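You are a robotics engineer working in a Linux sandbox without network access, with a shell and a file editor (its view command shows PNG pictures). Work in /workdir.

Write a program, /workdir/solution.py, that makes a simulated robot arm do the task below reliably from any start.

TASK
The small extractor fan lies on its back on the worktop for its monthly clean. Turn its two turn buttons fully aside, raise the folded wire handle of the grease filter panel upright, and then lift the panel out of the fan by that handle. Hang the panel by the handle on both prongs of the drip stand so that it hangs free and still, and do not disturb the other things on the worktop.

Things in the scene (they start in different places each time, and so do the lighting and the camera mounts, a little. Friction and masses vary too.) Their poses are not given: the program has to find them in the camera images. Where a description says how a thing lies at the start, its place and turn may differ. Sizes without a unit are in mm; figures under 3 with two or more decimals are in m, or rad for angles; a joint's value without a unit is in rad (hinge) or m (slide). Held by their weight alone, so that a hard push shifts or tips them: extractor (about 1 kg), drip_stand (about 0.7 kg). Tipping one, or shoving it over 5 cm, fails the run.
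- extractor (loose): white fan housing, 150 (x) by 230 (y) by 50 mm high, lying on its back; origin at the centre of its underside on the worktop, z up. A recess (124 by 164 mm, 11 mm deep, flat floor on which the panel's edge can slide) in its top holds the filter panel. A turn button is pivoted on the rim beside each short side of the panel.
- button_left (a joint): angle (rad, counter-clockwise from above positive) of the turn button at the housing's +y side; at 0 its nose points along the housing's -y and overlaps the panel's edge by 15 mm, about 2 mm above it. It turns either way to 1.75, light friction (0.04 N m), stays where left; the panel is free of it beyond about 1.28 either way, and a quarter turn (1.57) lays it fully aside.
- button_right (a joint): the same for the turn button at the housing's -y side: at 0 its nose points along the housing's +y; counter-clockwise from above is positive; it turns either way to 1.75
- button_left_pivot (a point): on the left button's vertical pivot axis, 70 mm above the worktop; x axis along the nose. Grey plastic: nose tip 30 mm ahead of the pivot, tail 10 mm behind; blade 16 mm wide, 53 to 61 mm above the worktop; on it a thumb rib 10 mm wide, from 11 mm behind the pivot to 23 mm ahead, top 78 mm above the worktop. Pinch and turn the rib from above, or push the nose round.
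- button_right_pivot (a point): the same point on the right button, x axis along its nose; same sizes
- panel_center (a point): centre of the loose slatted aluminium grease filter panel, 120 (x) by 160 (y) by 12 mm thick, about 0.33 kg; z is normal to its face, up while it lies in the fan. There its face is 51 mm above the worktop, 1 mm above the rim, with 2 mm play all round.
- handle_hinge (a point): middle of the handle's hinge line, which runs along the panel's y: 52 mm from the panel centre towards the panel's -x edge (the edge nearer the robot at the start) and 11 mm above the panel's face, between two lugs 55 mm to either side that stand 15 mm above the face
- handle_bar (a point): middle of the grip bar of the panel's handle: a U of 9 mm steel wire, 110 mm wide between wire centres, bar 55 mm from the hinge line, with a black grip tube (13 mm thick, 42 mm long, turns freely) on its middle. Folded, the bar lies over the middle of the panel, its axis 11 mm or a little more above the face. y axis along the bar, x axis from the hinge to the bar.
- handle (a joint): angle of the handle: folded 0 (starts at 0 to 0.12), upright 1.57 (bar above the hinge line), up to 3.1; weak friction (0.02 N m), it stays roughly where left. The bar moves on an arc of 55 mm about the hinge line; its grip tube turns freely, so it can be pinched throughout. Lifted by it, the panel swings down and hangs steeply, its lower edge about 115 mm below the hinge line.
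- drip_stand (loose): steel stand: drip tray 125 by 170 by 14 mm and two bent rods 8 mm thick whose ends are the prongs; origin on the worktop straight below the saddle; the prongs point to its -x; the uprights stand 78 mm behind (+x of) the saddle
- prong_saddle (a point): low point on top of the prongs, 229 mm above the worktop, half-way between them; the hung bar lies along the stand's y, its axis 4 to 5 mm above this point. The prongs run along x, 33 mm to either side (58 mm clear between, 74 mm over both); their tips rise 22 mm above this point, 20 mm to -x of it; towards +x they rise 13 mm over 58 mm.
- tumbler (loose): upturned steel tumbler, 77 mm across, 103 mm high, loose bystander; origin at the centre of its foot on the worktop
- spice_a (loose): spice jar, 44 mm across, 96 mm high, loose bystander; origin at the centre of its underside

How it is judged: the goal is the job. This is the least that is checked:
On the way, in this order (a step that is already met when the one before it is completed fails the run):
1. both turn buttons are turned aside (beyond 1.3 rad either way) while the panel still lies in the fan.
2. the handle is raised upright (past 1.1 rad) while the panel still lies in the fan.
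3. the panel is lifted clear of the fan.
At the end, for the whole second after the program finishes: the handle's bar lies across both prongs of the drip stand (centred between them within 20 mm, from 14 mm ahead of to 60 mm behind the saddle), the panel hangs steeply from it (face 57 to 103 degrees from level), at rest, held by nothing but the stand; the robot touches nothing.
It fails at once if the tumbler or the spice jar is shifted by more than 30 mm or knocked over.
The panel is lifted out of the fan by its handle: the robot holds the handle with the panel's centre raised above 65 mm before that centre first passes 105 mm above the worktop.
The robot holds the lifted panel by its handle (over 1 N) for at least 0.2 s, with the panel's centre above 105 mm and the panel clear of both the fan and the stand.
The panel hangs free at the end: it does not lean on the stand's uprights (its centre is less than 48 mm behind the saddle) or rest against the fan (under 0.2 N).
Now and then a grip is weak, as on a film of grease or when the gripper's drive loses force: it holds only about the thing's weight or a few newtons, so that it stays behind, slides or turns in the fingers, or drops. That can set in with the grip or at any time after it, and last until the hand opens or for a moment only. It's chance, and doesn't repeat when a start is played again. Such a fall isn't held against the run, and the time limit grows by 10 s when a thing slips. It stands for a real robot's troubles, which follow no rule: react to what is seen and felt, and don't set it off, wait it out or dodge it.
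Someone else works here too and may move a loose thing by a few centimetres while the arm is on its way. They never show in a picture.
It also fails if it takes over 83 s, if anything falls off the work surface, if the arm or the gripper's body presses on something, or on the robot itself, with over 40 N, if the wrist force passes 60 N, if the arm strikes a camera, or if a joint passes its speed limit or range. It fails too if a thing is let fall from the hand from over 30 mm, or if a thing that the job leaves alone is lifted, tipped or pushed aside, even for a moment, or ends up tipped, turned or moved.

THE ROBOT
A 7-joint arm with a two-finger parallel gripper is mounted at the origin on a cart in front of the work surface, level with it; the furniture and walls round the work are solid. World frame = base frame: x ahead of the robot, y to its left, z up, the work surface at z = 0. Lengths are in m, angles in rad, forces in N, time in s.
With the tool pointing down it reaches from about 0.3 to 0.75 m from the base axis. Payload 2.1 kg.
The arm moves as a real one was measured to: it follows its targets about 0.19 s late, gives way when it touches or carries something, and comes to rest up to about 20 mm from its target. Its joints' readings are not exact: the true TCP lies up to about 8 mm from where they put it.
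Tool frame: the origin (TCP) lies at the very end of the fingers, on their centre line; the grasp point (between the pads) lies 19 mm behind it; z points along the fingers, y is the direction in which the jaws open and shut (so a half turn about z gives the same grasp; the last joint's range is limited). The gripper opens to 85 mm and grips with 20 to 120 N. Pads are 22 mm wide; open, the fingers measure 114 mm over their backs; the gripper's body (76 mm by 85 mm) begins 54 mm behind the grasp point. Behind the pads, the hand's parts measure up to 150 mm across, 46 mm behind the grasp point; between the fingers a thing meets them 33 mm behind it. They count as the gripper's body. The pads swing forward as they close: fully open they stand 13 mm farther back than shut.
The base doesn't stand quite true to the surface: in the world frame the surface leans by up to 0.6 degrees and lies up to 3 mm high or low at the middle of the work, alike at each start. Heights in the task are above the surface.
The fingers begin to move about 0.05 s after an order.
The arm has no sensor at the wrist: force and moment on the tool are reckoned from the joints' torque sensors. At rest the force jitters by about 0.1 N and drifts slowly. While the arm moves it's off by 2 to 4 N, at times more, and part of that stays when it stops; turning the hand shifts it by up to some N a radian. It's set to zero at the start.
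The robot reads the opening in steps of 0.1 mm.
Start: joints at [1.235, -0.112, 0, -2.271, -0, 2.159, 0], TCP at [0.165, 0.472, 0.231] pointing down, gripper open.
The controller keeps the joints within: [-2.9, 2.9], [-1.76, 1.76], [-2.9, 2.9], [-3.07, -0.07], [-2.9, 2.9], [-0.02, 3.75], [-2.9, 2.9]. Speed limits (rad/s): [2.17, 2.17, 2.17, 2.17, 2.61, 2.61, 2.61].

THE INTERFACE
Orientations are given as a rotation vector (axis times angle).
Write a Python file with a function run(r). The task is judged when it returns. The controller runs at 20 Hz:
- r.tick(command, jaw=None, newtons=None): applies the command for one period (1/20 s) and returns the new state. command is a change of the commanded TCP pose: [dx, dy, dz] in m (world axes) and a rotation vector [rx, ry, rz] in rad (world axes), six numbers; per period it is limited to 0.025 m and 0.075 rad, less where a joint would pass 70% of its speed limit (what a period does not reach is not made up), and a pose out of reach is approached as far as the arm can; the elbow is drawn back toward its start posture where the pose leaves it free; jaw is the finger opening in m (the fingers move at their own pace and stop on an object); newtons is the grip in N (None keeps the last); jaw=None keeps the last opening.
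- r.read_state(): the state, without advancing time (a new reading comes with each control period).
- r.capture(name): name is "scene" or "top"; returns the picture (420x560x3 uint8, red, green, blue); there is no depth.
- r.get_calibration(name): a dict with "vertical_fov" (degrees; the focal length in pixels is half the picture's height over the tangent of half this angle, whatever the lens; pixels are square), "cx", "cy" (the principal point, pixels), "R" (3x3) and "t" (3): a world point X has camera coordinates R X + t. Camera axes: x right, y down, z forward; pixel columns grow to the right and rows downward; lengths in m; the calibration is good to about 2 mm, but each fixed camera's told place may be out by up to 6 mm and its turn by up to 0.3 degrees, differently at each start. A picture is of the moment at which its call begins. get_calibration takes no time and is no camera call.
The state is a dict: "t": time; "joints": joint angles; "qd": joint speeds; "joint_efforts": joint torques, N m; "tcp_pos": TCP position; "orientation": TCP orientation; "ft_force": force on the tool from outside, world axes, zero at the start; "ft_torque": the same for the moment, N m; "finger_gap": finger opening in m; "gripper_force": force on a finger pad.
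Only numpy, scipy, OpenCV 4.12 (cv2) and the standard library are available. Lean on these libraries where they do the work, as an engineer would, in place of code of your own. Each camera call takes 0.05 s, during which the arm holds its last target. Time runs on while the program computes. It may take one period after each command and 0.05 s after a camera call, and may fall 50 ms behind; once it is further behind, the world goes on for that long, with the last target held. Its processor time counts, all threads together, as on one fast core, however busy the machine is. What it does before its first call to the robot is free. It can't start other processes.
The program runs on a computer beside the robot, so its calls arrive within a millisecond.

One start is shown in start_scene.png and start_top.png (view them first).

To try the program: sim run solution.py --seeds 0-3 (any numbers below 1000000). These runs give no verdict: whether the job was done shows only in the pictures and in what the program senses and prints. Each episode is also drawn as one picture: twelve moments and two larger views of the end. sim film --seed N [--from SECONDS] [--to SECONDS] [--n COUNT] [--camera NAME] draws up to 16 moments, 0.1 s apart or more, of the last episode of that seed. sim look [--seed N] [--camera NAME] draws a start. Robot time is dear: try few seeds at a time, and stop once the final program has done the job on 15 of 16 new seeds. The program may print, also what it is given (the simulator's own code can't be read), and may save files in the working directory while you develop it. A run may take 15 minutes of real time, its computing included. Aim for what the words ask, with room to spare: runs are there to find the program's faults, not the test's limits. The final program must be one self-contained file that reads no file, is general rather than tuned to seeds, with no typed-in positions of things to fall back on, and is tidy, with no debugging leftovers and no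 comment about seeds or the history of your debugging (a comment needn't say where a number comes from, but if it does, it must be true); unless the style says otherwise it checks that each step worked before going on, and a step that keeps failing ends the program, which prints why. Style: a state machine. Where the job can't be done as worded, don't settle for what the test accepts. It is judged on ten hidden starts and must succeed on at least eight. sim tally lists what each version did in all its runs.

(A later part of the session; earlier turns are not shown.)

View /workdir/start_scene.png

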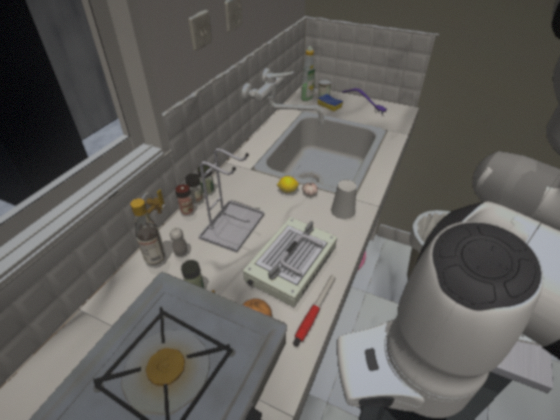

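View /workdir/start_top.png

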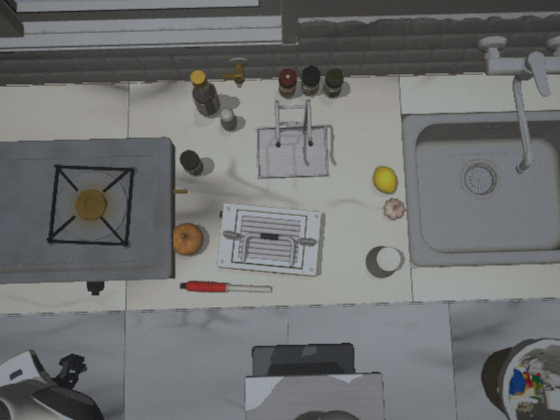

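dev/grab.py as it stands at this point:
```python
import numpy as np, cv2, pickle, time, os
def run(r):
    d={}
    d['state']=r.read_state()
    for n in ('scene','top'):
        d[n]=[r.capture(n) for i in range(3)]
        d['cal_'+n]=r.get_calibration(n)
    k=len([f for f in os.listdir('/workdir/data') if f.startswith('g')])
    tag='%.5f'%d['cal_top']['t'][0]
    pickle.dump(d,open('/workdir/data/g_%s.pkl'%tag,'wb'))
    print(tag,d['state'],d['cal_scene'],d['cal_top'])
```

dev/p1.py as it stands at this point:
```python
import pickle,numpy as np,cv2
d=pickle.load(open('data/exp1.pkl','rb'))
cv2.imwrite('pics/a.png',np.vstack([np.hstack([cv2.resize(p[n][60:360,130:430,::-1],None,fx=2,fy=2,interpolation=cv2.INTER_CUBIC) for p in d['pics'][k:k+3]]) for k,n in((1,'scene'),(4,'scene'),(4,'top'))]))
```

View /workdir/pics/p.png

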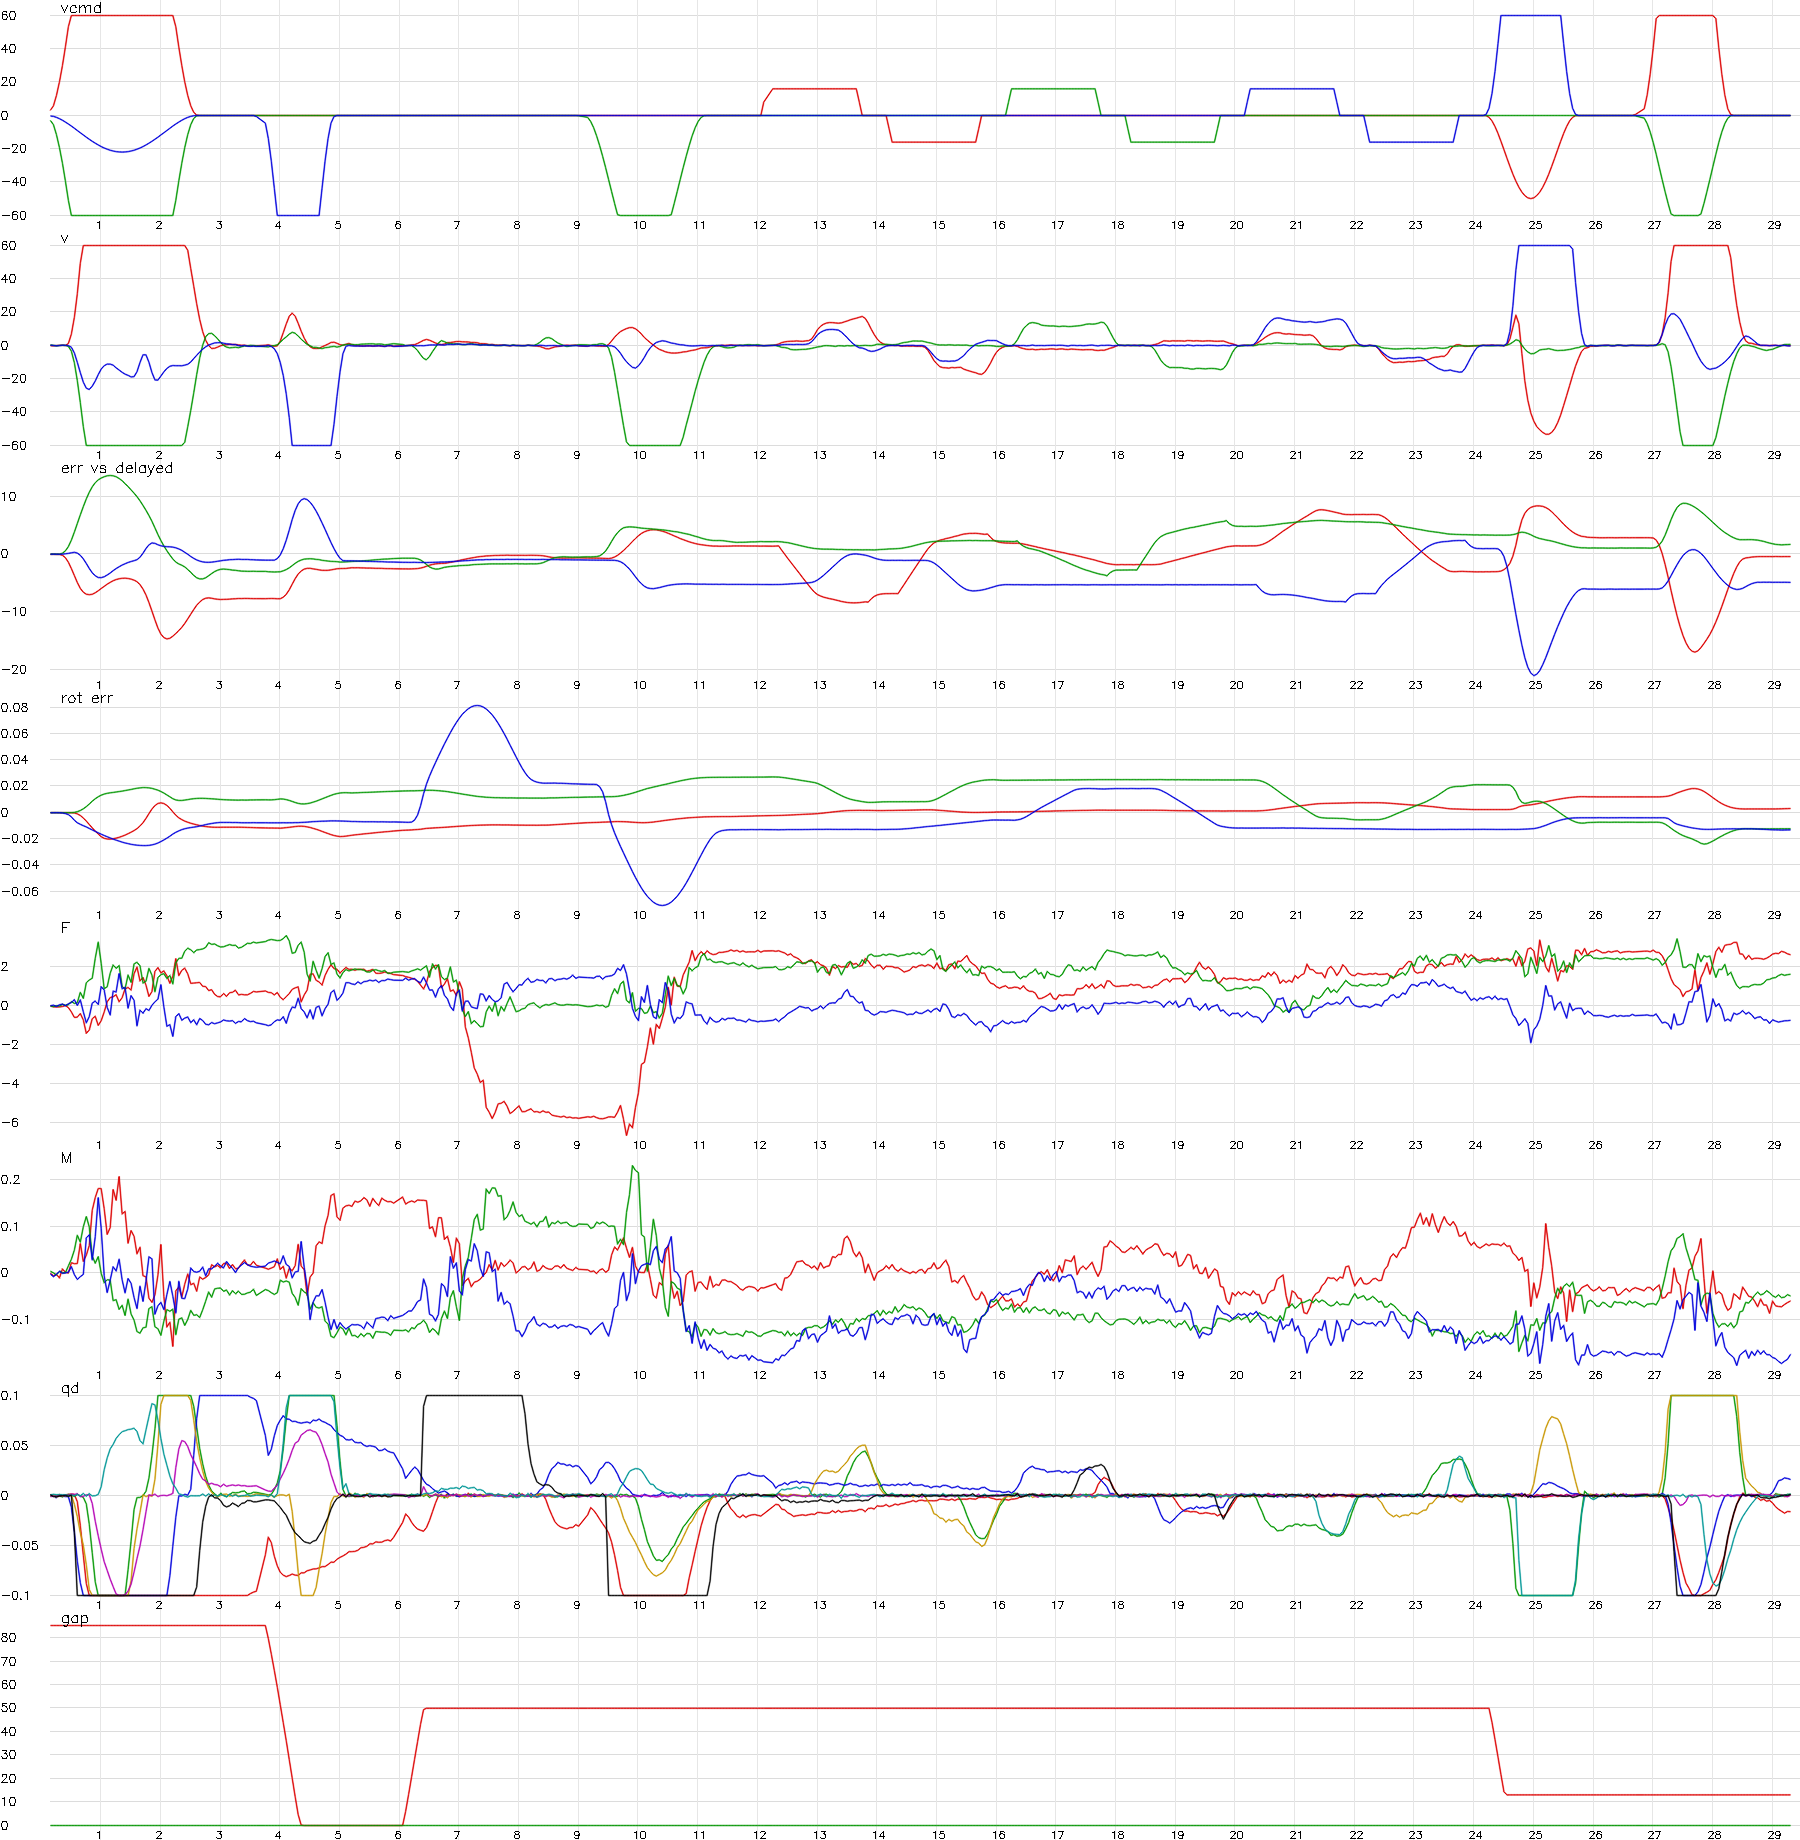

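```bash
cd /workdir; sim run dev/grab.py --seeds 4-11 >/dev/null; cat > dev/per0.py <<'E'
import pickle,glob,cv2,numpy as np,time
from scipy.optimize import minimize
def proj(c,X):
    f=210/np.tan(np.radians(c['vertical_fov'])/2);p=X@c['R'].T+c['t']
    return np.stack([f*p[...,0]/p[...,2]+c['cx'],f*p[...,1]/p[...,2]+c['cy']],-1)
def rect(c,im,pose,z,hx,hy,s):
    f=210/np.tan(np.radians(c['vertical_fov'])/2);K=np.array([[f,0,c['cx']],[0,f,c['cy']],[0,0,1]])
    nx,ny=round(hx/s),round(hy/s);ex=np.array([np.cos(pose[2]),np.sin(pose[2]),0]);ey=np.array([-ex[1],ex[0],0])
    o=np.array([pose[0],pose[1],z])+ex*nx*s+ey*ny*s
    H=K@np.c_[c['R']@(-ey*s),c['R']@(-ex*s),c['R']@o+c['t']]
    return cv2.warpPerspective(im,H,(2*ny+1,2*nx+1),flags=cv2.INTER_CUBIC|cv2.WARP_INVERSE_MAP)
def feat(im):
    g=np.log(im.mean(2).astype(np.float32)+8)
    return cv2.morphologyEx(g,cv2.MORPH_BLACKHAT,cv2.getStructuringElement(cv2.MORPH_ELLIPSE,(9,9)))
def grid(hx,hy,s):
    nx,ny=round(hx/s),round(hy/s);return np.meshgrid(-np.arange(-nx,nx+1)*s,-np.arange(-ny,ny+1)*s,indexing='ij')
s=.002
x,y=grid(.072,.112,s)
G=lambda d,w:np.exp(-.5*(d/w)**2)
TF=(G(np.maximum(abs(x)-.061,abs(y)-.081),.002)+.4*((abs(x)<.05)&(abs(y)<.068))+.8*((abs(x)<.007)&(abs(y)<.105))).clip(0,1).astype(np.float32)
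x,y=grid(.02,.05,s);TS=G(np.hypot(x,abs(y)-.033),.0035).astype(np.float32)
def find(c,F,T,z):
    best=(-1,)
    for a in np.arange(-.5,.5,.03):
        m=cv2.matchTemplate(rect(c,F,(.58,0,a),z,.25,.3,s),T-T.mean(),cv2.TM_CCORR);i,j=np.unravel_index(m.argmax(),m.shape)
        dx,dy=-(i-m.shape[0]//2)*s,-(j-m.shape[1]//2)*s
        if m.max()>best[0]:best=(m.max(),np.array([.58+dx*np.cos(a)-dy*np.sin(a),dx*np.sin(a)+dy*np.cos(a),a]))
    f=lambda p:-np.corrcoef(rect(c,F,p,z,T.shape[0]//2*s,T.shape[1]//2*s,s).ravel(),T.ravel())[0,1]
    p=best[1];r=minimize(f,p,method='Nelder-Mead',options=dict(initial_simplex=np.vstack([p,p+np.diag([.001,.001,.01])]),xatol=1e-4))
    return r.x,-r.fun
A=[];B=[];C=[]
for f in sorted(glob.glob('data/g_*')):
    d=pickle.load(open(f,'rb'));im=np.mean(d['top'],0).astype(np.float32);c=d['cal_top'];F=feat(im)
    p,q=find(c,np.minimum(F,.4),TF,.05);p2,q2=find(c,F,TS,.246)
    p3,q3=find(d['cal_scene'],np.minimum(feat(np.mean(d['scene'],0)),.4),TF,.05)
    print(p.round(3),round(q,2),p2.round(3),round(q2,2),(p3-p).round(3),round(q3,2))
    A.append(rect(c,im,p,.05,.1,.13,.00025));B.append(rect(c,im,p2,.014,.1,.1,.00025));C.append(rect(c,im,p2,.24,.12,.1,.00025)[:801])
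A,B,C=[np.median(v,0)[...,::-1]*1.2 for v in(A,B,C)]
cv2.imwrite('pics/a.png',np.hstack([A,B]).clip(0,255).astype(np.uint8))
from scipy.signal import find_peaks
def pk(v,n):print(n,-(find_peaks(-v,prominence=5)[0]-len(v)//2)/4)
a=A.mean(2);b=B.mean(2)
pk(a[:,400:640].mean(1),'fan x');pk(a[220:330].mean(0),'fan y');pk(a[:,105:125].mean(1),'screw x');pk(a[145:165].mean(0),'screw y')
pk(b[:,100:200].mean(1),'tray x');pk(b[:,600:700].mean(1),'tray x');pk(b[350:450].mean(0),'tray y')
E
python3 dev/per0.py
```

View /workdir/pics/a.png

```text
[ 0.537 -0.014  0.038] 0.63 [ 0.672 -0.104  0.134] 0.77 [-0.08   0.02   0.006] 0.53
[ 0.521  0.082 -0.309] 0.65 [ 0.644  0.    -0.062] 0.79 [-0.092  0.031  0.025] 0.51
[0.497 0.045 0.164] 0.66 [ 0.648 -0.01  -0.049] 0.85 [0.    0.002 0.002] 0.54
[0.514 0.034 0.328] 0.58 [ 0.671 -0.076 -0.051] 0.8 [0.005 0.002 0.007] 0.44
[0.48  0.074 0.077] 0.63 [ 0.65   0.055 -0.11 ] 0.86 [0.007 0.002 0.002] 0.56
[ 0.468  0.083 -0.054] 0.65 [ 0.619  0.036 -0.152] 0.74 [ 0.007 -0.001  0.005] 0.57
[0.532 0.101 0.114] 0.64 [ 0.677 -0.127  0.013] 0.74 [0.003 0.007 0.001] 0.56
[ 0.536  0.014 -0.098] 0.64 [ 0.666  0.015 -0.066] 0.85 [-0.076  0.026  0.009] 0.52
[0.478 0.006 0.092] 0.64 [ 0.663 -0.032 -0.003] 0.79 [ 0.007 -0.002  0.008] 0.59
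[ 0.506  0.098 -0.068] 0.64 [ 0.628 -0.012 -0.152] 0.82 [-0.009  0.001  0.008] 0.53
[ 0.482 -0.003 -0.217] 0.63 [ 0.614 -0.009 -0.146] 0.74 [-0.011  0.005 -0.001] 0.47
[ 0.481  0.04  -0.08 ] 0.63 [ 0.663  0.054 -0.113] 0.91 [-0.008  0.011  0.002] 0.55
fan x [ 75.5   61.    46.75  36.25  24.     9.75   0.75 -12.5  -24.5  -36.75
 -47.5  -61.25 -77.  ]
fan y [ 117.25   81.     66.25  -66.    -81.   -115.25]
screw x [ 76.25  62.     6.25  -2.25 -63.25 -76.75]
screw y [ 117.    102.     80.     52.25   32.25  -15.    -36.75  -66.    -80.
 -103.   -115.25]
tray x [-19.   -60.   -73.25 -93.25]
tray x [-18.75 -65.5  -90.75]
tray y [ 82.5  -48.75 -81.75]
```

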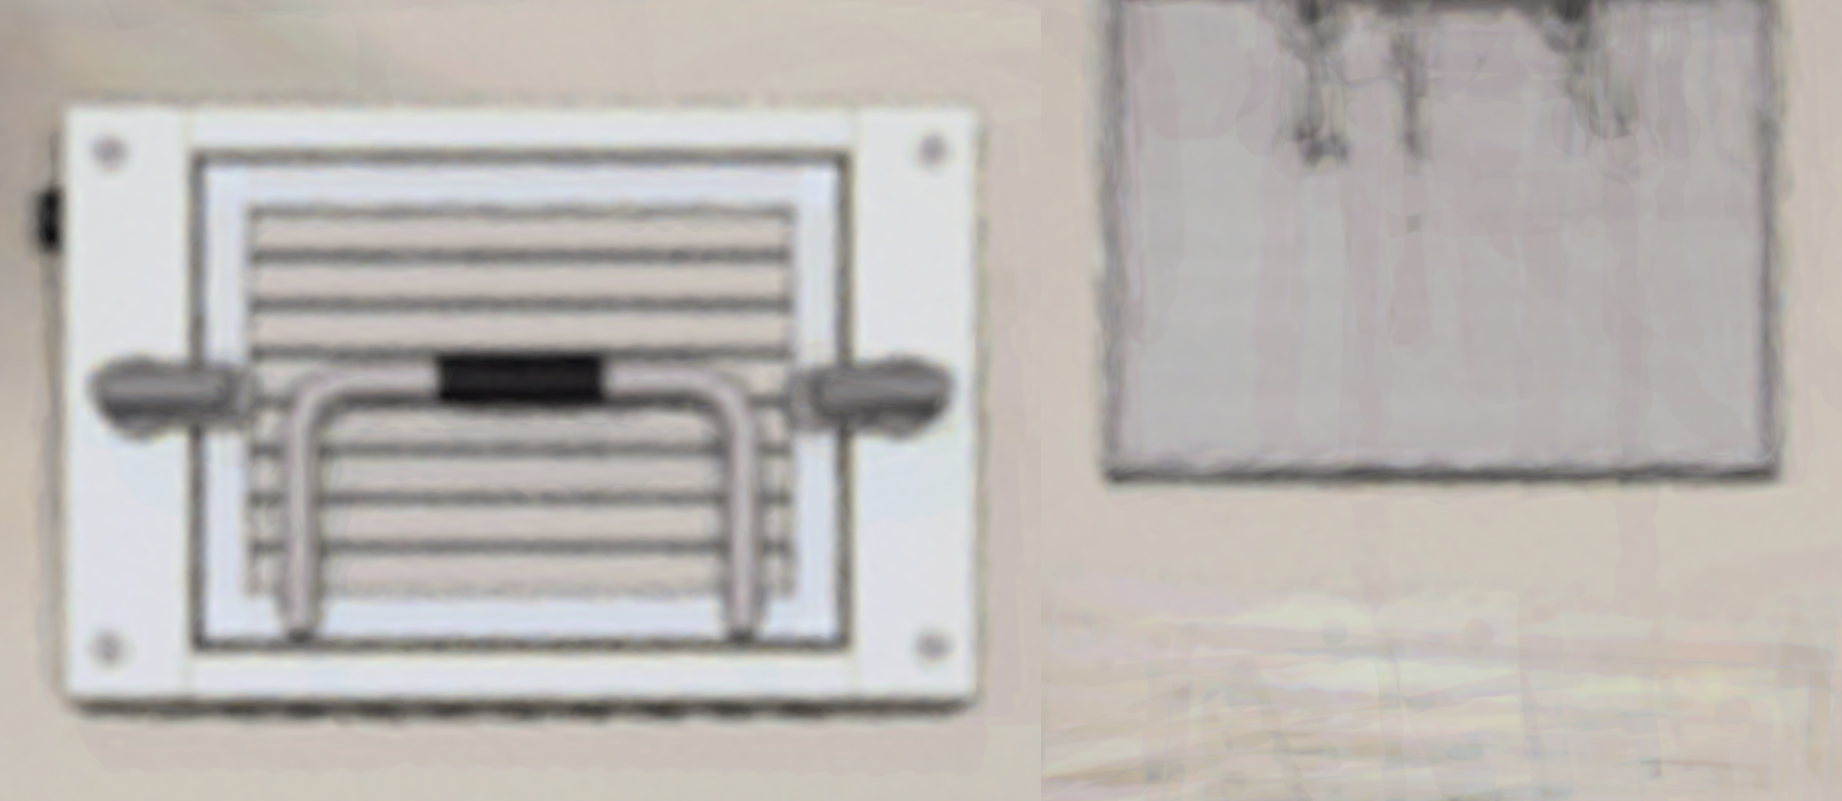

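```bash
cd /workdir; cat > solution.py <<'E'
"""Take the grease filter out of the extractor fan and hang it on the drip stand.

All poses are kept in the frame of the top camera, with heights above the worktop.
The arm's offset from that frame is measured by touching the fan.
Lengths are in m, angles in rad, forces in N.
"""
from collections import Counter, deque, namedtuple

import cv2
import numpy as np
from scipy.ndimage import map_coordinates
from scipy.optimize import minimize
from scipy.spatial.transform import Rotation

cv2.setNumThreads(1)

DT = 0.05
UP = np.array([0.0, 0.0, 1.0])
QUARTER = np.pi / 2

# Fan and turn buttons; a button's side is +1 (left) or -1 (right).
RIM_Z = 0.050
PIVOT_Y = 0.095
RIB_WIDTH = 0.010
RIB_TAIL = 0.011
RIB_GRIP_Z = 0.066
HOVER_Z = 0.105
BUTTON_ASIDE = 1.58

# Panel and handle; pairs are (along, normal to) the panel's face, from the hinge line.
HINGE_IN_FAN = (-0.052, 0.0, 0.062)
FACE_CENTRE = (0.052, -0.011)
FAR_EDGE = (0.112, -0.023)
HANDLE_RADIUS = 0.055
TUBE_WIDTH = 0.013
TUBE_LENGTH = 0.042
HANGING_PITCH = 1.22

# Drip stand.
TIP_X, TIP_Y, TIP_Z = -0.020, 0.033, 0.246
BAR_CARRY_Z = 0.270
BAR_HUNG = (0.002, 0.0, 0.2335)


class StepFailed(Exception):
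    """A step's check did not pass."""


def place(pose, x, y, z):
    """The point (x, y, z) of a thing that stands at pose (x, y, yaw)."""
    c, s = np.cos(pose[2]), np.sin(pose[2])
    return np.stack(np.broadcast_arrays(pose[0] + c * x - s * y, pose[1] + s * x + c * y, z), -1)


def heading(yaw):
    return np.array([np.cos(yaw), np.sin(yaw), 0.0])


def ease(u):
    """Minimum-jerk progress from 0 to 1."""
    u = np.clip(u, 0.0, 1.0)
    return u ** 3 * (10 - 15 * u + 6 * u * u)


def climb(score, start, steps, evaluations=120):
    """The local maximum of score near start, and its value."""
    start, steps = np.asarray(start, float), np.asarray(steps)
    simplex = np.vstack([np.zeros(len(start)), np.eye(len(start))])
    best = minimize(lambda u: -score(start + u * steps), simplex[0], method="Nelder-Mead",
                    options=dict(initial_simplex=simplex, xatol=0.05, fatol=1e-3, maxfev=evaluations))
    return start + best.x * steps, -best.fun


# ---------------------------------------------------------------- vision

CELL = 0.002

# A level patch of dark marks on a thing, as one camera should see it.
Layer = namedtuple("Layer", "camera z cap marks")


class View:
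    """One picture with its geometry. `dark` tells how much darker than its surroundings
    a small feature is, which depends little on the lighting and on broad shadows."""

    def __init__(self, robot, name, shift, frames):
        cal = robot.get_calibration(name)
        self.grey = np.mean([cv2.cvtColor(robot.capture(name), cv2.COLOR_RGB2GRAY)
                             for _ in range(frames)], axis=0, dtype=np.float32)
        self.log = np.log(self.grey + 8)
        disc = cv2.getStructuringElement(cv2.MORPH_ELLIPSE, (9, 9))
        self.dark = cv2.morphologyEx(self.log, cv2.MORPH_BLACKHAT, disc)
        f = self.grey.shape[0] / 2 / np.tan(np.radians(cal["vertical_fov"]) / 2)
        rotation = np.asarray(cal["R"])
        self.lens = np.array([[f, 0, cal["cx"]], [0, f, cal["cy"]], [0, 0, 1]]) @ rotation
        self.centre = shift - rotation.T @ np.asarray(cal["t"])

    def sample(self, image, points):
        p = (points - self.centre) @ self.lens.T
        return map_coordinates(image, [p[..., 1] / p[..., 2], p[..., 0] / p[..., 2]], order=1)

    def unproject(self, pixels, z):
        rays = np.insert(pixels, 2, 1.0, axis=-1) @ np.linalg.inv(self.lens).T
        return self.centre + rays * ((z - self.centre[2]) / rays[..., 2])[..., None]

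    def patch(self, pose, z, cap, shape):
        """The dark marks on the level plane z around pose; rows along its x, columns along its y."""
        corner = place(pose, -(shape[0] // 2) * CELL, -(shape[1] // 2) * CELL, z)
        plane = np.c_[heading(pose[2] + QUARTER) * CELL, heading(pose[2]) * CELL, corner - self.centre]
        return np.minimum(cap, cv2.warpPerspective(self.dark, self.lens @ plane, (shape[1], shape[0]),
                                                   flags=cv2.INTER_LINEAR | cv2.WARP_INVERSE_MAP))


def cells(half_x, half_y):
    nx, ny = round(half_x / CELL), round(half_y / CELL)
    return np.mgrid[-nx:nx + 1, -ny:ny + 1] * CELL


def stroke(distance, width=0.002):
    return np.exp(-0.5 * (distance / width) ** 2).astype(np.float32)


def slat_marks(x, y):
    pitch = 0.0121
    return stroke((x + pitch / 2) % pitch - pitch / 2) * (abs(x - 0.005) < 0.047) * (abs(y) < 0.068)


def fan_layers(camera):
    """The gap round the panel, its slats and the four screws."""
    x, y = cells(0.070, 0.110)
    gap = stroke(np.maximum(abs(x) - 0.061, abs(y) - 0.081))
    screws = stroke(np.hypot(abs(x) - 0.0625, abs(y) - 0.103), 0.003)
    return [Layer(camera, RIM_Z, 0.4, gap + screws + slat_marks(x, y))]


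def stand_layers(camera):
    """The tray's rim and the black tips of the prongs."""
    x, y = cells(0.092, 0.092)
    rim = 0.4 * stroke(np.maximum(abs(x - 0.0225) - 0.0615, abs(y) - 0.083))
    x, y = cells(0.030, 0.044)
    tips = 1.5 * stroke(np.hypot(x - TIP_X, abs(y) - TIP_Y), 0.0035)
    return [Layer(camera, 0.012, 0.4, rim), Layer(camera, TIP_Z, 1.5, tips)]


def locate(views, layers, guess, reach, turn):
    """The pose within reach and turn of guess where the layers fit best, and their mean correlation."""
    def correlation(pose, margin):
        return np.mean([cv2.matchTemplate(views[camera].patch(pose, z, cap, np.add(marks.shape, 2 * margin)),
                                          marks, cv2.TM_CCOEFF_NORMED)
                        for camera, z, cap, marks in layers], axis=0)

    margin, steps = round(reach / CELL), round(turn / 0.04)
    peaks = []
    for yaw in guess[2] + 0.04 * np.arange(-steps, steps + 1):
        pose = (guess[0], guess[1], yaw)
        _, score, _, (column, row) = cv2.minMaxLoc(correlation(pose, margin))
        peaks.append((score, *place(pose, (row - margin) * CELL, (column - margin) * CELL, yaw)))
    return climb(lambda pose: correlation(pose, 0).item(), max(peaks)[1:], (0.001, 0.001, 0.015))


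class Thing:
    """A thing on the worktop: found by its model, then followed by how it looked."""

    def __init__(self, name, model):
        self.name, self.model = name, model
        self.pose = self.looks = None

    def find(self, views):
        if self.pose is None:
            search = (0.55, 0.0, 0.0), 0.28, 0.8
        else:
            search = self.pose, 0.08, 0.4
        pose, score = locate(views, self.model("top"), *search)
        if score < 0.35:
            raise StepFailed(f"the {self.name} is not in sight (match {score:.2f})")
        print(f"  {self.name} at {pose.round(4)} (match {score:.2f})")
        self.pose = pose
        self.looks = [layer._replace(marks=view.patch(pose, layer.z, layer.cap, layer.marks.shape))
                      for camera, view in views.items() for layer in self.model(camera)]

    def has_moved(self, views):
        """Bring the pose up to date, though the arm may hide part of the thing."""
        pose, score = locate(views, self.looks, self.pose, 0.07, 0.32)
        if score < 0.22:
            raise StepFailed(f"lost sight of the {self.name} (match {score:.2f})")
        change = pose - self.pose
        moved = np.hypot(*change[:2]) > 0.002 or abs(change[2]) > 0.025
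        print(f"  track {self.name} {change.round(4)} {score:.2f}")  #DBG
        if moved:
            print(f"  the {self.name} has moved by {change.round(3)}")
            self.pose = pose
        return moved


def pivot_pose(fan, side, angle):
    """A button's pose, x along its nose."""
    return place(fan, 0.0, side * PIVOT_Y, fan[2] - side * QUARTER + angle)


def see_button(views, fan, side):
    """A button's angle: the direction in which its rib is darker than the ground on both sides."""
    along = np.linspace(0.010, 0.022, 7)[:, None]

    def contrast(angle):
        pose, view = pivot_pose(fan, side, angle), views["top"]
        rib = view.sample(view.log, place(pose, along, np.linspace(-0.005, 0.005, 5), 0.070))
        ground = view.sample(view.log, place(pose, along, np.array([-0.012, -0.010, 0.010, 0.012]), 0.061))
        return ground.mean() - rib.mean()

    return max(np.arange(-1.75, 1.76, 0.035), key=contrast)


def see_tube(views):
    """The middle of the black grip tube and the yaw of the direction across it."""
    top, scene = views["top"], views["scene"]
    black = cv2.morphologyEx((top.grey < 0.36 * np.median(top.grey)).astype(np.uint8),
                             cv2.MORPH_OPEN, np.ones((3, 3), np.uint8))
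    count, labels, stats, _ = cv2.connectedComponentsWithStats(black)
    heights = np.arange(0.005, 0.30, 0.001)
    along = np.linspace(-0.016, 0.016, 9)[:, None]
    darkness = cv2.GaussianBlur(scene.dark, (0, 0), 1.0)
    found = []
    for label in range(1, count):
        if not 50 < stats[label, cv2.CC_STAT_AREA] < 220:
            continue
        pixels = np.argwhere(labels == label)[:, ::-1].astype(float)
        middles = top.unproject(pixels.mean(0), heights)
        axis = np.append(np.linalg.eigh(np.cov(top.unproject(pixels, RIM_Z)[:, :2].T))[1][:, 1], 0.0)
        support = scene.sample(darkness, middles[:, None] + along * axis).mean(1)
        middle = middles[support.argmax()]
        width, length = np.sqrt(12 * np.linalg.eigvalsh(np.cov(top.unproject(pixels, middle[2])[:, :2].T)))
        if abs(length - TUBE_LENGTH) < 0.008 and abs(width - TUBE_WIDTH) < 0.005 and support.max() > 0.3:
            found.append((support.max(), middle, np.arctan2(axis[1], axis[0]) % np.pi - QUARTER))
    if not found:
        raise StepFailed("the handle's grip tube is not in sight")
    return max(found, key=lambda candidate: candidate[0])[1:]


class Panel:
    """The panel by its hinge line. Pitch is the dip of its far edge and swing the handle's
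    elevation, both from the level direction yaw; roll is the slope of the hinge line."""

    def __init__(self, bar, yaw, roll, pitch, swing):
        self.bar, self.yaw, self.roll, self.pitch, self.swing = bar, yaw, roll, pitch, swing
        self.ahead, self.across, self.up = Rotation.from_euler("ZX", [yaw, roll]).as_matrix().T
        self.hinge = bar - self.turned((HANDLE_RADIUS, 0.0), -swing)

    def turned(self, arm, pitch):
        c, s = np.cos(pitch), np.sin(pitch)
        return (np.multiply.outer(c * arm[0] + s * arm[1], self.ahead)
                + np.multiply.outer(c * arm[1] - s * arm[0], self.up))

    def bar_at(self, swing):
        return self.hinge + self.turned((HANDLE_RADIUS, 0.0), -swing)


def see_panel(views, fan):
    bar, yaw = see_tube(views)
    hinge = place(fan, *HINGE_IN_FAN)
    arm = bar - hinge
    swing = np.arctan2(max(arm[2], 0.0), arm @ heading(fan[2]))
    seated = hinge + HANDLE_RADIUS * (np.cos(swing) * heading(fan[2]) + np.sin(swing) * UP)
    print("  tube", bar.round(4), round(yaw, 3), "off", (bar - seated).round(4), "swing", round(swing, 3))  #DBG
    if np.linalg.norm(bar - seated) < 0.005 and abs(yaw - fan[2]) < 0.1:
        return Panel(seated, fan[2], 0.0, 0.0, swing)
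    raise StepFailed("panel not seated")


# ---------------------------------------------------------------- arm

def finger_setback(gap):
    """How far the fingertips stand behind the TCP; each finger swings on a parallel linkage."""
    link, shut = 0.057, -0.103
    return link * (np.cos(shut) - np.sqrt(1 - (np.sin(shut) + gap / (2 * link)) ** 2))


class Arm:
    """The hand, pointing down, its jaws opening along the direction `yaw`.
    A PI loop on the measured pose takes out the sag and the joints' stiction."""

    KP, KI = 0.5, 0.2

    def __init__(self, robot):
        self.robot = robot
        self.state = robot.read_state()
        self.offset = np.zeros(3)
        self.sent_pos = np.array(self.state["tcp_pos"])
        self.sent_rot = Rotation.from_rotvec(self.state["orientation"])
        self.target, self.target_yaw = self.pos, self.yaw
        self.trail = deque([np.append(self.target, self.target_yaw)] * 5, maxlen=5)
        self.trim, self.error = np.zeros(6), np.zeros(6)
        self.forces = deque([self.force] * 12, maxlen=12)
        self.jaw, self.newtons = self.gap, 20.0

    @property
    def pos(self):
        return self.state["tcp_pos"] - self.offset

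    @property
    def yaw(self):
        jaws = Rotation.from_rotvec(self.state["orientation"]).apply([0.0, -1.0, 0.0])
        return np.arctan2(jaws[1], jaws[0])

    @property
    def gap(self):
        return self.state["finger_gap"]

    @property
    def force(self):
        return np.array(self.state["ft_force"])

    @staticmethod
    def attitude(yaw):
        return Rotation.from_euler("ZX", [yaw - QUARTER, np.pi])

    def tick(self, servo=True):
        """Head for the target for one period; without servo the arm keeps its natural give."""
        due = 0.5 * (self.trail[0] + self.trail[1])
        twist = self.attitude(due[3]) * Rotation.from_rotvec(self.state["orientation"]).inv()
        error = np.append(due[:3] - self.state["tcp_pos"], twist.as_rotvec())
        if servo:
            limit = np.repeat([0.03, 0.08], 3)
            self.trim = np.clip(self.trim + self.KI * error + self.KP * (error - self.error), -limit, limit)
        self.error = error
        shift = self.target + self.offset + self.trim[:3] - self.sent_pos
        turn = (Rotation.from_rotvec(self.trim[3:]) * self.attitude(self.target_yaw)
                * self.sent_rot.inv()).as_rotvec()
        shift /= max(1.0, np.linalg.norm(shift) / 0.025)
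        turn /= max(1.0, np.linalg.norm(turn) / 0.075)
        self.sent_pos, self.sent_rot = self.sent_pos + shift, Rotation.from_rotvec(turn) * self.sent_rot
        self.state = self.robot.tick(np.append(shift, turn), self.jaw, self.newtons)
        self.trail.append(np.append(self.target + self.offset, self.target_yaw))
        self.forces.append(self.force)

    def wait(self, seconds, servo=False):
        for _ in range(round(seconds / DT)):
            self.tick(servo)

    def halt(self):
        self.target, self.target_yaw = self.pos, self.yaw
        self.trail.extend([np.append(self.state["tcp_pos"], self.yaw)] * self.trail.maxlen)

    def correct(self, error):
        """Take note that a thing was felt `error` away from where it was seen."""
        self.offset = self.offset + error
        self.target = self.target - error

    def follow(self, path, seconds, watch=None, servo=True):
        """Run along path(u) -> (point, yaw), u from 0 to 1, calling watch every period."""
        count = int(np.ceil(seconds / DT))
        for i in range(1, count + 1):
            self.target, self.target_yaw = path(ease(i / count))
            self.tick(servo)
            if watch:
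                watch()

    def settle(self, tolerance, watch=None):
        for _ in range(24):
            if np.linalg.norm(self.pos - self.target) < tolerance and abs(self.yaw - self.target_yaw) < 0.03:
                break
            self.tick()
            if watch:
                watch()

    def move(self, point, yaw=None, speed=0.2, tolerance=0.001, watch=None):
        start, start_yaw = self.target, self.target_yaw
        turn = 0.0 if yaw is None else yaw - start_yaw
        seconds = max(0.3 + np.linalg.norm(point - start) / speed, 1.3 * abs(turn))
        watch = watch or self.guard(12.0 + 6.0 * abs(turn))
        self.follow(lambda u: (start + u * (point - start), start_yaw + u * turn), seconds, watch)
        self.settle(tolerance, watch)

    def guard(self, newtons):
        """A watch that stops the arm when the force changes by more than newtons."""
        before = self.force

        def watch():
            if np.linalg.norm(self.force - before) > newtons:
                self.halt()
                raise StepFailed(f"the hand met something at {self.pos.round(3)}")
        return watch

    def force_step(self):
        """The change of the force within the last moments, free of the reading's slow drift."""
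        return self.force - np.median(list(self.forces)[:-4], axis=0)

    def touch(self, direction, distance, newtons, speed=0.016, watch=None):
        """Creep along direction until something pushes back; return where the TCP was then."""
        self.forces.extend([self.force] * self.forces.maxlen)
        for _ in range(round(distance / speed / DT) + 4):
            self.target = self.target + direction * speed * DT
            self.tick()
            if watch:
                watch()
            if self.force_step() @ direction < -newtons:
                contact = self.pos
                self.target = self.target + direction * ((contact - self.target) @ direction)
                return contact
        raise StepFailed(f"felt nothing on the way to {self.pos.round(3)}")

    def set_jaw(self, gap, servo=False):
        self.jaw = gap
        for _ in range(20):
            self.tick(servo)
            if abs(self.gap - gap) < 0.002:
                break

    def feel(self, width):
        """Close slowly until one finger meets a thing of this width; return the thing's middle."""
        self.wait(0.2)
        self.forces.extend([self.force] * self.forces.maxlen)
        self.newtons = 20.0
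        axis = heading(self.yaw)
        for _ in range(70):
            self.jaw = max(self.jaw - 0.0012, 0.0)
            self.tick(servo=False)
            push = self.force_step() @ axis
            if abs(push) > 1.2 or self.gap < width + 0.0008:
                middle = self.pos + np.sign(push) * axis * max(self.gap - width, 0.0) / 2
                print("  feel", round(self.gap, 4), round(push, 2), round(self.state["gripper_force"], 1))  #DBG
                self.jaw = self.gap + 0.003
                return middle
        raise StepFailed("the fingers do not close")

    def pinch(self, width, newtons, what):
        self.jaw, self.newtons = 0.0, newtons
        self.wait(0.35)
        print("  pinch", self.gap, round(self.state["gripper_force"], 1))  #DBG
        if abs(self.gap - width) > 0.003:
            raise StepFailed(f"missed the {what} (opening {self.gap * 1000:.1f} mm)")


# ---------------------------------------------------------------- the job

class Job:
    """The state machine: each state is a method that returns the next state."""

    TRIES = 3

    def __init__(self, robot):
        self.robot = robot
        self.arm = Arm(robot)
        self.fan = Thing("fan", fan_layers)
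        self.stand = Thing("stand", stand_layers)
        self.shifts = {"top": np.zeros(3), "scene": np.zeros(3)}
        self.buttons = {}
        self.calibrated = False
        self.panel = None
        self.grip_depth = 0.0

    def run(self):
        failures = Counter()
        state = self.survey
        while state:
            print(f"{self.robot.read_state()['t']:5.1f} s {state.__name__}")
            try:
                state = state()
            except StepFailed as why:
                failures[state] += 1
                if failures[state] == self.TRIES:
                    print(f"giving up, {state.__name__} keeps failing: {why}")
                    return
                print(f"  failed: {why}")
                state = self.recover if self.panel else self.survey

    def look(self, frames=1):
        return {name: View(self.robot, name, shift, frames) for name, shift in self.shifts.items()}

    def approach(self, thing, goal, **motion):
        """Go to goal() -> (point, yaw), and again if the thing was moved in the meantime."""
        for _ in range(3):
            self.arm.move(*goal(), tolerance=0.003, **motion)
            if not thing.has_moved(self.look()):
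                return
        raise StepFailed(f"the {thing.name} does not stay put")

    def next_step(self):
        if not self.calibrated:
            return self.touch_fan
        return self.turn_button if self.buttons else self.raise_handle

    def holding(self, newtons):
        """A watch for the handle slipping out and for the panel catching on something."""
        guard = self.arm.guard(newtons)

        def watch():
            if self.arm.gap < TUBE_WIDTH / 2:
                raise StepFailed("the handle slipped out of the fingers")
            guard()
        return watch

    def survey(self):
        """Find everything while the arm is out of the way."""
        views = self.look(frames=2)
        self.fan.find(views)
        self.stand.find(views)
        seen, score = locate(views, fan_layers("scene"), self.fan.pose, 0.024, 0.0)
        shift = np.append((self.fan.pose - seen)[:2], 0.0)
        self.shifts["scene"] += shift
        views["scene"].centre += shift
        self.buttons = {side: see_button(views, self.fan.pose, side) for side in (-1, 1)}
        print("  scene", shift.round(4), round(score, 2), self.buttons)  #DBG
        self.panel = see_panel(views, self.fan.pose)
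        return self.next_step()

    def touch_fan(self):
        """Measure the arm's offset on the rim and on the side and the tail of the right button's rib."""
        arm, side = self.arm, -1
        angle = self.buttons[side]

        def spot(along, z):
            return place(pivot_pose(self.fan.pose, side, angle), along, 0.0, z)

        arm.jaw = 0.054
        self.approach(self.fan, lambda: (spot(0.0, HOVER_Z + 0.02), self.fan.pose[2] + angle))
        nose = heading(pivot_pose(self.fan.pose, side, angle)[2])
        across = np.cross(UP, nose)

        arm.move(spot(0.0, RIM_Z + 0.012), speed=0.1, tolerance=0.003)
        rim = arm.touch(-UP, 0.03, 3.0)
        arm.correct(UP * (rim[2] + finger_setback(arm.gap) - RIM_Z))

        arm.move(spot(0.004, RIB_GRIP_Z), tolerance=0.002)
        rib = arm.feel(RIB_WIDTH)
        arm.correct(across * ((rib - spot(0.0, 0.0)) @ across))

        behind = RIB_TAIL + 0.011
        arm.jaw += 0.008
        arm.move(spot(-behind - 0.018, RIB_GRIP_Z), speed=0.1, tolerance=0.002)
        arm.set_jaw(0.0, servo=True)
        tail = arm.touch(nose, 0.038, 1.8)
        arm.correct(nose * ((tail - spot(-behind, 0.0)) @ nose))
        arm.move(spot(-behind - 0.003, RIB_GRIP_Z), tolerance=0.002)
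        arm.set_jaw(0.024, servo=True)
        print(f"  the arm's offset is {arm.offset.round(4)}")
        self.calibrated = True
        return self.next_step()

    def turn_button(self):
        """Pinch the next button's rib over its pivot and turn it a quarter turn."""
        arm, side = self.arm, min(self.buttons)

        def over_pivot(z):
            return place(self.fan.pose, 0.0, side * PIVOT_Y, z), self.fan.pose[2] + self.buttons[side]

        arm.jaw = 0.024
        if np.linalg.norm(arm.pos - over_pivot(RIB_GRIP_Z)[0]) > 0.035:
            arm.jaw = 0.030
            self.approach(self.fan, lambda: over_pivot(HOVER_Z))
        arm.move(*over_pivot(RIB_GRIP_Z), speed=0.07)
        rib = arm.feel(RIB_WIDTH)
        print("  rib off", (rib - over_pivot(RIB_GRIP_Z)[0]).round(4))  #DBG
        arm.move(np.append(rib[:2], RIB_GRIP_Z))
        arm.pinch(RIB_WIDTH, 30.0, "button's rib")

        point, start, end = arm.target, arm.target_yaw, self.fan.pose[2] + BUTTON_ASIDE
        arm.follow(lambda u: (point, start + u * (end - start)), 0.1 + 1.3 * abs(end - start), servo=False)
        arm.wait(0.25)
        angle, gap = arm.yaw - self.fan.pose[2], arm.gap
        print(f"  turned to {angle:.2f}, opening {gap * 1000:.1f} mm")
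        arm.set_jaw(0.022)
        arm.move(np.append(point[:2], HOVER_Z), tolerance=0.01)
        if abs(gap - RIB_WIDTH) > 0.0015 or abs(angle - BUTTON_ASIDE) > 0.1:
            raise StepFailed("the button did not follow the hand")
        del self.buttons[side]
        return self.next_step()

    def raise_handle(self):
        arm = self.arm
        swing = self.panel.swing

        def over_bar():
            fan = self.fan.pose
            hinge = place(fan, *HINGE_IN_FAN)
            self.panel = Panel(hinge + HANDLE_RADIUS * (np.cos(swing) * heading(fan[2]) + np.sin(swing) * UP), fan[2], 0, 0, swing)
            return self.panel.bar + 0.045 * UP, fan[2]

        arm.jaw = 0.032
        self.approach(self.fan, over_bar)
        panel = self.panel
        arm.move(panel.bar - 0.002 * UP, speed=0.08, tolerance=0.002)
        face = arm.touch(-UP, 0.022, 2.5)
        print("  face", face.round(4))  #DBG
        arm.correct(UP * (face[2] + finger_setback(arm.gap) - 0.051))
        arm.move(np.append(panel.bar[:2], 0.054))
        tube = arm.feel(TUBE_WIDTH)
        print("  tube off", (tube - panel.bar).round(4))  #DBG
        arm.move(tube)
        arm.pinch(TUBE_WIDTH, 30.0, "grip tube")
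        hold = arm.pos - panel.bar
        self.grip_depth = 0.023
        half = np.arcsin(1 - (self.grip_depth + hold[2]) / HANDLE_RADIUS)
        arm.follow(lambda u: (panel.bar_at(swing + u * (half - swing)) + hold, panel.yaw), 1.5, self.holding(12.0))
        arm.settle(0.002, self.holding(12.0))
        arm.set_jaw(TUBE_WIDTH + 0.004)
        hold[2] = -self.grip_depth
        arm.move(panel.bar_at(QUARTER) + hold, speed=0.05)
        arm.pinch(TUBE_WIDTH, 80.0, "raised handle")
        return self.lift_panel

    def lift_panel(self):
        arm, panel = self.arm, self.panel
        start = arm.target
        watch = self.holding(9.0)

        def path(u):
            pitch = panel.pitch + u * (HANGING_PITCH - panel.pitch)
            rise = panel.turned(FAR_EDGE, panel.pitch) - panel.turned(FAR_EDGE, pitch)
            return start + rise - 0.045 * np.sin(u * QUARTER) * panel.ahead, panel.yaw

        arm.follow(path, 3.5, watch)
        arm.move(np.append(arm.target[:2], BAR_CARRY_Z - self.grip_depth), speed=0.05, tolerance=0.003, watch=watch)
        return self.carry_panel

    def carry_panel(self):
        self.stand.has_moved(self.look())
        self.approach(self.stand, lambda: (place(self.stand.pose, -0.065, 0.0, BAR_CARRY_Z - self.grip_depth),
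                                           self.stand.pose[2]), speed=0.06, watch=self.holding(9.0))
        return self.hang_panel

    def hang_panel(self):
        arm = self.arm
        seat = place(self.stand.pose, *BAR_HUNG) - self.grip_depth * UP
        arm.move(np.append(seat[:2], arm.target[2]), speed=0.04, watch=self.holding(5.0))
        self.look()  #DBG
        arm.move(seat + 0.012 * UP, speed=0.05, tolerance=0.002, watch=self.holding(9.0))
        contact = arm.touch(-UP, 0.025, 4.0, speed=0.012, watch=self.holding(15.0))
        print("  seat off", (contact - seat).round(4))  #DBG
        arm.wait(0.5)
        self.look()  #DBG
        for gap in np.linspace(TUBE_WIDTH, 0.03, 10):
            arm.jaw = gap
            arm.tick(servo=False)
        arm.wait(0.15)
        arm.move(arm.target + 0.08 * UP, speed=0.1, tolerance=0.01)
        return self.check_result

    def check_result(self):
        self.arm.move(place(self.stand.pose, -0.2, 0.0, 0.3), tolerance=0.01)
        for _ in range(12):  #DBG
            self.look()  #DBG
        bar, yaw = see_tube(self.look())
        print("  hung", (bar - place(self.stand.pose, *BAR_HUNG)).round(4), yaw - self.stand.pose[2])
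        return None

    def recover(self):
        self.arm.wait(0.5)
        self.arm.set_jaw(0.04)
        self.arm.move(self.arm.pos + 0.06 * UP)
        self.arm.move(np.array([0.33, 0.0, 0.28]))
        self.look()
        return None


def run(r):
    Job(r).run()
E
cat > dev/logger.py <<'E'

import pickle as _pk, builtins as _b
class _R:
    def __init__(s,r):s.r=r;s.log=[];s.pics=[];s.job=None
    def tick(s,c,jaw=None,newtons=None):
        st=s.r.tick(c,jaw,newtons);a=s.job.arm
        s.log.append(dict(st,ref=a.target+a.offset,trim=a.trim.copy(),err=a.error.copy(),jaw=jaw,off=a.offset.copy()));return st
    def read_state(s):return s.r.read_state()
    def capture(s,n):
        st=s.r.read_state();im=s.r.capture(n);s.pics.append((st['t'],n,im,st));return im
    def get_calibration(s,n):return s.r.get_calibration(n)
def run(r):
    global print
    R=_R(r);marks=[]
    def print(*a):
        marks.append((r.read_state()['t'],' '.join(map(str,a))));_b.print(*a)
    cal={n:r.get_calibration(n) for n in('top','scene')};tag='%.5f'%cal['top']['t'][0];_b.print('tag',tag)
    try:
        R.job=Job(R)
        if '_inject' in globals():_inject(R)
        R.job.run()
    finally:
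        _b.print('end',r.read_state()['t'])
        _pk.dump(dict(log=R.log,pics=R.pics,cal=cal,marks=marks),open('/workdir/data/r_%s.pkl'%tag,'wb'))
E
cat > dev/go.sh <<'E'
cd /workdir; cat solution.py dev/logger.py $2 > dev/trial.py; sim run dev/trial.py --seeds $1
E
cat > dev/off.py <<'E'
import sys,glob,pickle,time;sys.path.insert(0,'.')
import numpy as np,solution as S
class F:
    def __init__(s,d):s.d=d;s.k=0
    def read_state(s):return s.d['state']
    def capture(s,n):s.k+=1;return s.d[n][s.k%len(s.d[n])]
    def get_calibration(s,n):return s.d['cal_'+n]
if __name__=='__main__':
  for f in sorted(glob.glob('data/g_*')):
    j=S.Job(F(pickle.load(open(f,'rb'))));t=time.process_time();print(f)
    try:j.survey()
    except S.StepFailed as e:print('FAIL',e)
    print('  cpu',round(time.process_time()-t,2))
  d=pickle.load(open('data/exp1.pkl','rb'));j=None
  for p in d['pics']:
    r=F(dict(state=p['s'],top=[p['top']],scene=[p['scene']],cal_top=d['cal']['top'],cal_scene=d['cal']['scene']))
    if j is None:j=S.Job(r);j.survey()
    j.robot=r;t=time.process_time();v=j.look();j.fan.has_moved(v);j.stand.has_moved(v);print('  cpu',round(time.process_time()-t,2))
E
OMP_NUM_THREADS=1 python3 dev/off.py
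```

```text
data/g_0.03468.pkl
  fan at [ 0.5368 -0.0144  0.0397] (match 0.77)
  stand at [ 0.6918 -0.1016  0.118 ] (match 0.57)
  scene [-0.0033 -0.022   0.    ] 0.31 {-1: np.float64(0.5599999999999947), 1: np.float64(-0.42000000000000304)}
FAIL the handle's grip tube is not in sight
  cpu 0.62
data/g_0.03874.pkl
  fan at [ 0.5211  0.0821 -0.3127] (match 0.74)
  stand at [ 6.647e-01 -4.000e-04 -6.380e-02] (match 0.52)
  scene [ 0.0094 -0.0059  0.    ] 0.3 {-1: np.float64(0.03499999999999592), 1: np.float64(-0.14000000000000368)}
  tube [0.5234 0.0816 0.067 ] -0.323 off [-0.0002  0.0003 -0.    ] swing 0.092
  cpu 0.5
data/g_0.05027.pkl
  fan at [0.4967 0.0447 0.1662] (match 0.67)
  stand at [ 0.6683 -0.0105 -0.044 ] (match 0.53)
  scene [ 0.0039 -0.0201  0.    ] 0.31 {-1: np.float64(0.13999999999999568), 1: np.float64(-3.9968028886505635e-15)}
FAIL the handle's grip tube is not in sight
  cpu 0.52
data/g_0.05337.pkl
  fan at [0.5138 0.0335 0.3265] (match 0.73)
  stand at [ 0.6898 -0.079  -0.0644] (match 0.59)
  scene [ 0.0021 -0.0206  0.    ] 0.42 {-1: np.float64(0.24499999999999544), 1: np.float64(-0.5950000000000026)}
  tube [0.5127 0.0355 0.091 ] 0.351 off [0.0027 0.0034 0.002 ] swing 0.512
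  cpu 0.51
data/g_0.06002.pkl
  fan at [0.4797 0.0735 0.0783] (match 0.78)
  stand at [ 0.6695  0.0523 -0.1125] (match 0.60)
  scene [-0.0057 -0.0026  0.    ] 0.38 {-1: np.float64(-3.9968028886505635e-15), 1: np.float64(0.10499999999999576)}
  tube [0.4827 0.0744 0.065 ] 0.07 off [0.0002 0.0008 0.    ] swing 0.054
  cpu 0.5
data/g_0.06124.pkl
  fan at [ 0.4677  0.0832 -0.0516] (match 0.72)
  stand at [ 0.6391  0.0339 -0.145 ] (match 0.51)
  scene [-0.0055  0.0011  0.    ] 0.33 {-1: np.float64(0.1749999999999956), 1: np.float64(0.03499999999999592)}
  tube [0.4709 0.0823 0.066 ] -0.055 off [ 0.0003 -0.0007  0.    ] swing 0.072
  cpu 0.7
data/g_0.06353.pkl
  fan at [0.5319 0.1005 0.1148] (match 0.76)
  stand at [ 0.6971 -0.1263  0.0071] (match 0.52)
  scene [-0.0019 -0.0072  0.    ] 0.36 {-1: np.float64(0.06999999999999584), 1: np.float64(-0.03500000000000392)}
FAIL the handle's grip tube is not in sight
  cpu 0.58
data/g_0.06381.pkl
  fan at [ 0.5349  0.0136 -0.099 ] (match 0.74)
  stand at [ 0.6862  0.0136 -0.0584] (match 0.53)
  scene [-0.0062 -0.0012  0.    ] 0.3 {-1: np.float64(-0.1750000000000036), 1: np.float64(-0.07000000000000384)}
  tube [0.5385 0.014  0.063 ] -0.087 off [0.0006 0.0007 0.    ] swing 0.018
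  cpu 0.55
data/g_0.06434.pkl
  fan at [0.477  0.0058 0.0914] (match 0.76)
  stand at [ 0.6836 -0.0324 -0.0027] (match 0.51)
  scene [-0.0056  0.0012  0.    ] 0.34 {-1: np.float64(0.03499999999999592), 1: np.float64(0.03499999999999592)}
  tube [0.4808 0.006  0.064 ] 0.1 off [ 0.0009 -0.0001  0.    ] swing 0.036
  cpu 0.49
data/g_0.06729.pkl
  fan at [ 0.5059  0.098  -0.0656] (match 0.68)
  stand at [ 0.6477 -0.0152 -0.1477] (match 0.55)
  scene [ 0.0105 -0.0013  0.    ] 0.35 {-1: np.float64(-0.14000000000000368), 1: np.float64(0.06999999999999584)}
  tube [0.5094 0.0975 0.065 ] -0.074 off [ 0.0006 -0.0003  0.    ] swing 0.054
  cpu 0.56
data/g_0.06840.pkl
  fan at [ 0.4816 -0.0027 -0.2163] (match 0.76)
  stand at [ 0.6342 -0.0116 -0.141 ] (match 0.55)
  scene [ 0.0124 -0.0051  0.    ] 0.32 {-1: np.float64(0.6299999999999946), 1: np.float64(-0.5950000000000026)}
  tube [ 0.4838 -0.0029  0.074 ] -0.246 off [0.0005 0.0002 0.0001] swing 0.218
  cpu 0.51
data/g_0.07334.pkl
  fan at [ 0.4803  0.0402 -0.076 ] (match 0.68)
  stand at [ 0.6834  0.0511 -0.1204] (match 0.58)
  scene [ 0.0096 -0.0126  0.    ] 0.32 {-1: np.float64(0.13999999999999568), 1: np.float64(-0.07000000000000384)}
  tube [0.4841 0.0384 0.061 ] -0.083 off [ 0.0008 -0.0016 -0.001 ] swing 0.0
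  cpu 0.49
  fan at [ 0.4677  0.0832 -0.0513] (match 0.72)
  stand at [ 0.6391  0.0339 -0.1429] (match 0.51)
  scene [-0.0055  0.0011  0.    ] 0.33 {-1: np.float64(0.1749999999999956), 1: np.float64(0.03499999999999592)}
  tube [0.4709 0.0823 0.066 ] -0.055 off [ 0.0003 -0.0007  0.    ] swing 0.072
  track fan [-0.0005  0.0001 -0.0005] 0.78
  track stand [-0.0012 -0.0001  0.0038] 0.84
  cpu 0.24
  track fan [-0.0006  0.0002  0.0058] 0.66
  track stand [-0.0003 -0.      0.0028] 0.80
  cpu 0.24
  track fan [-0.0003  0.0001  0.0008] 0.60
  track stand [-0.0009 -0.      0.0095] 0.74
  cpu 0.27
  track fan [-0.0003 -0.0001 -0.0034] 0.58
  track stand [-0.001  -0.      0.0089] 0.81
  cpu 0.29
  track fan [-0.0045  0.0005 -0.0024] 0.37
  the fan has moved by [-0.005  0.    -0.002]
  track stand [-0.0011 -0.0001  0.0036] 0.80
  cpu 0.29
  track fan [-0.0005 -0.0002  0.0107] 0.57
  track stand [-0.0012 -0.0001  0.0025] 0.84
  cpu 0.25
  track fan [ 0.0031 -0.0002  0.0124] 0.52
  the fan has moved by [ 0.003 -0.     0.012]
  track stand [-0.005   0.0016  0.0115] 0.44
  the stand has moved by [-0.005  0.002  0.011]
  cpu 0.34
```

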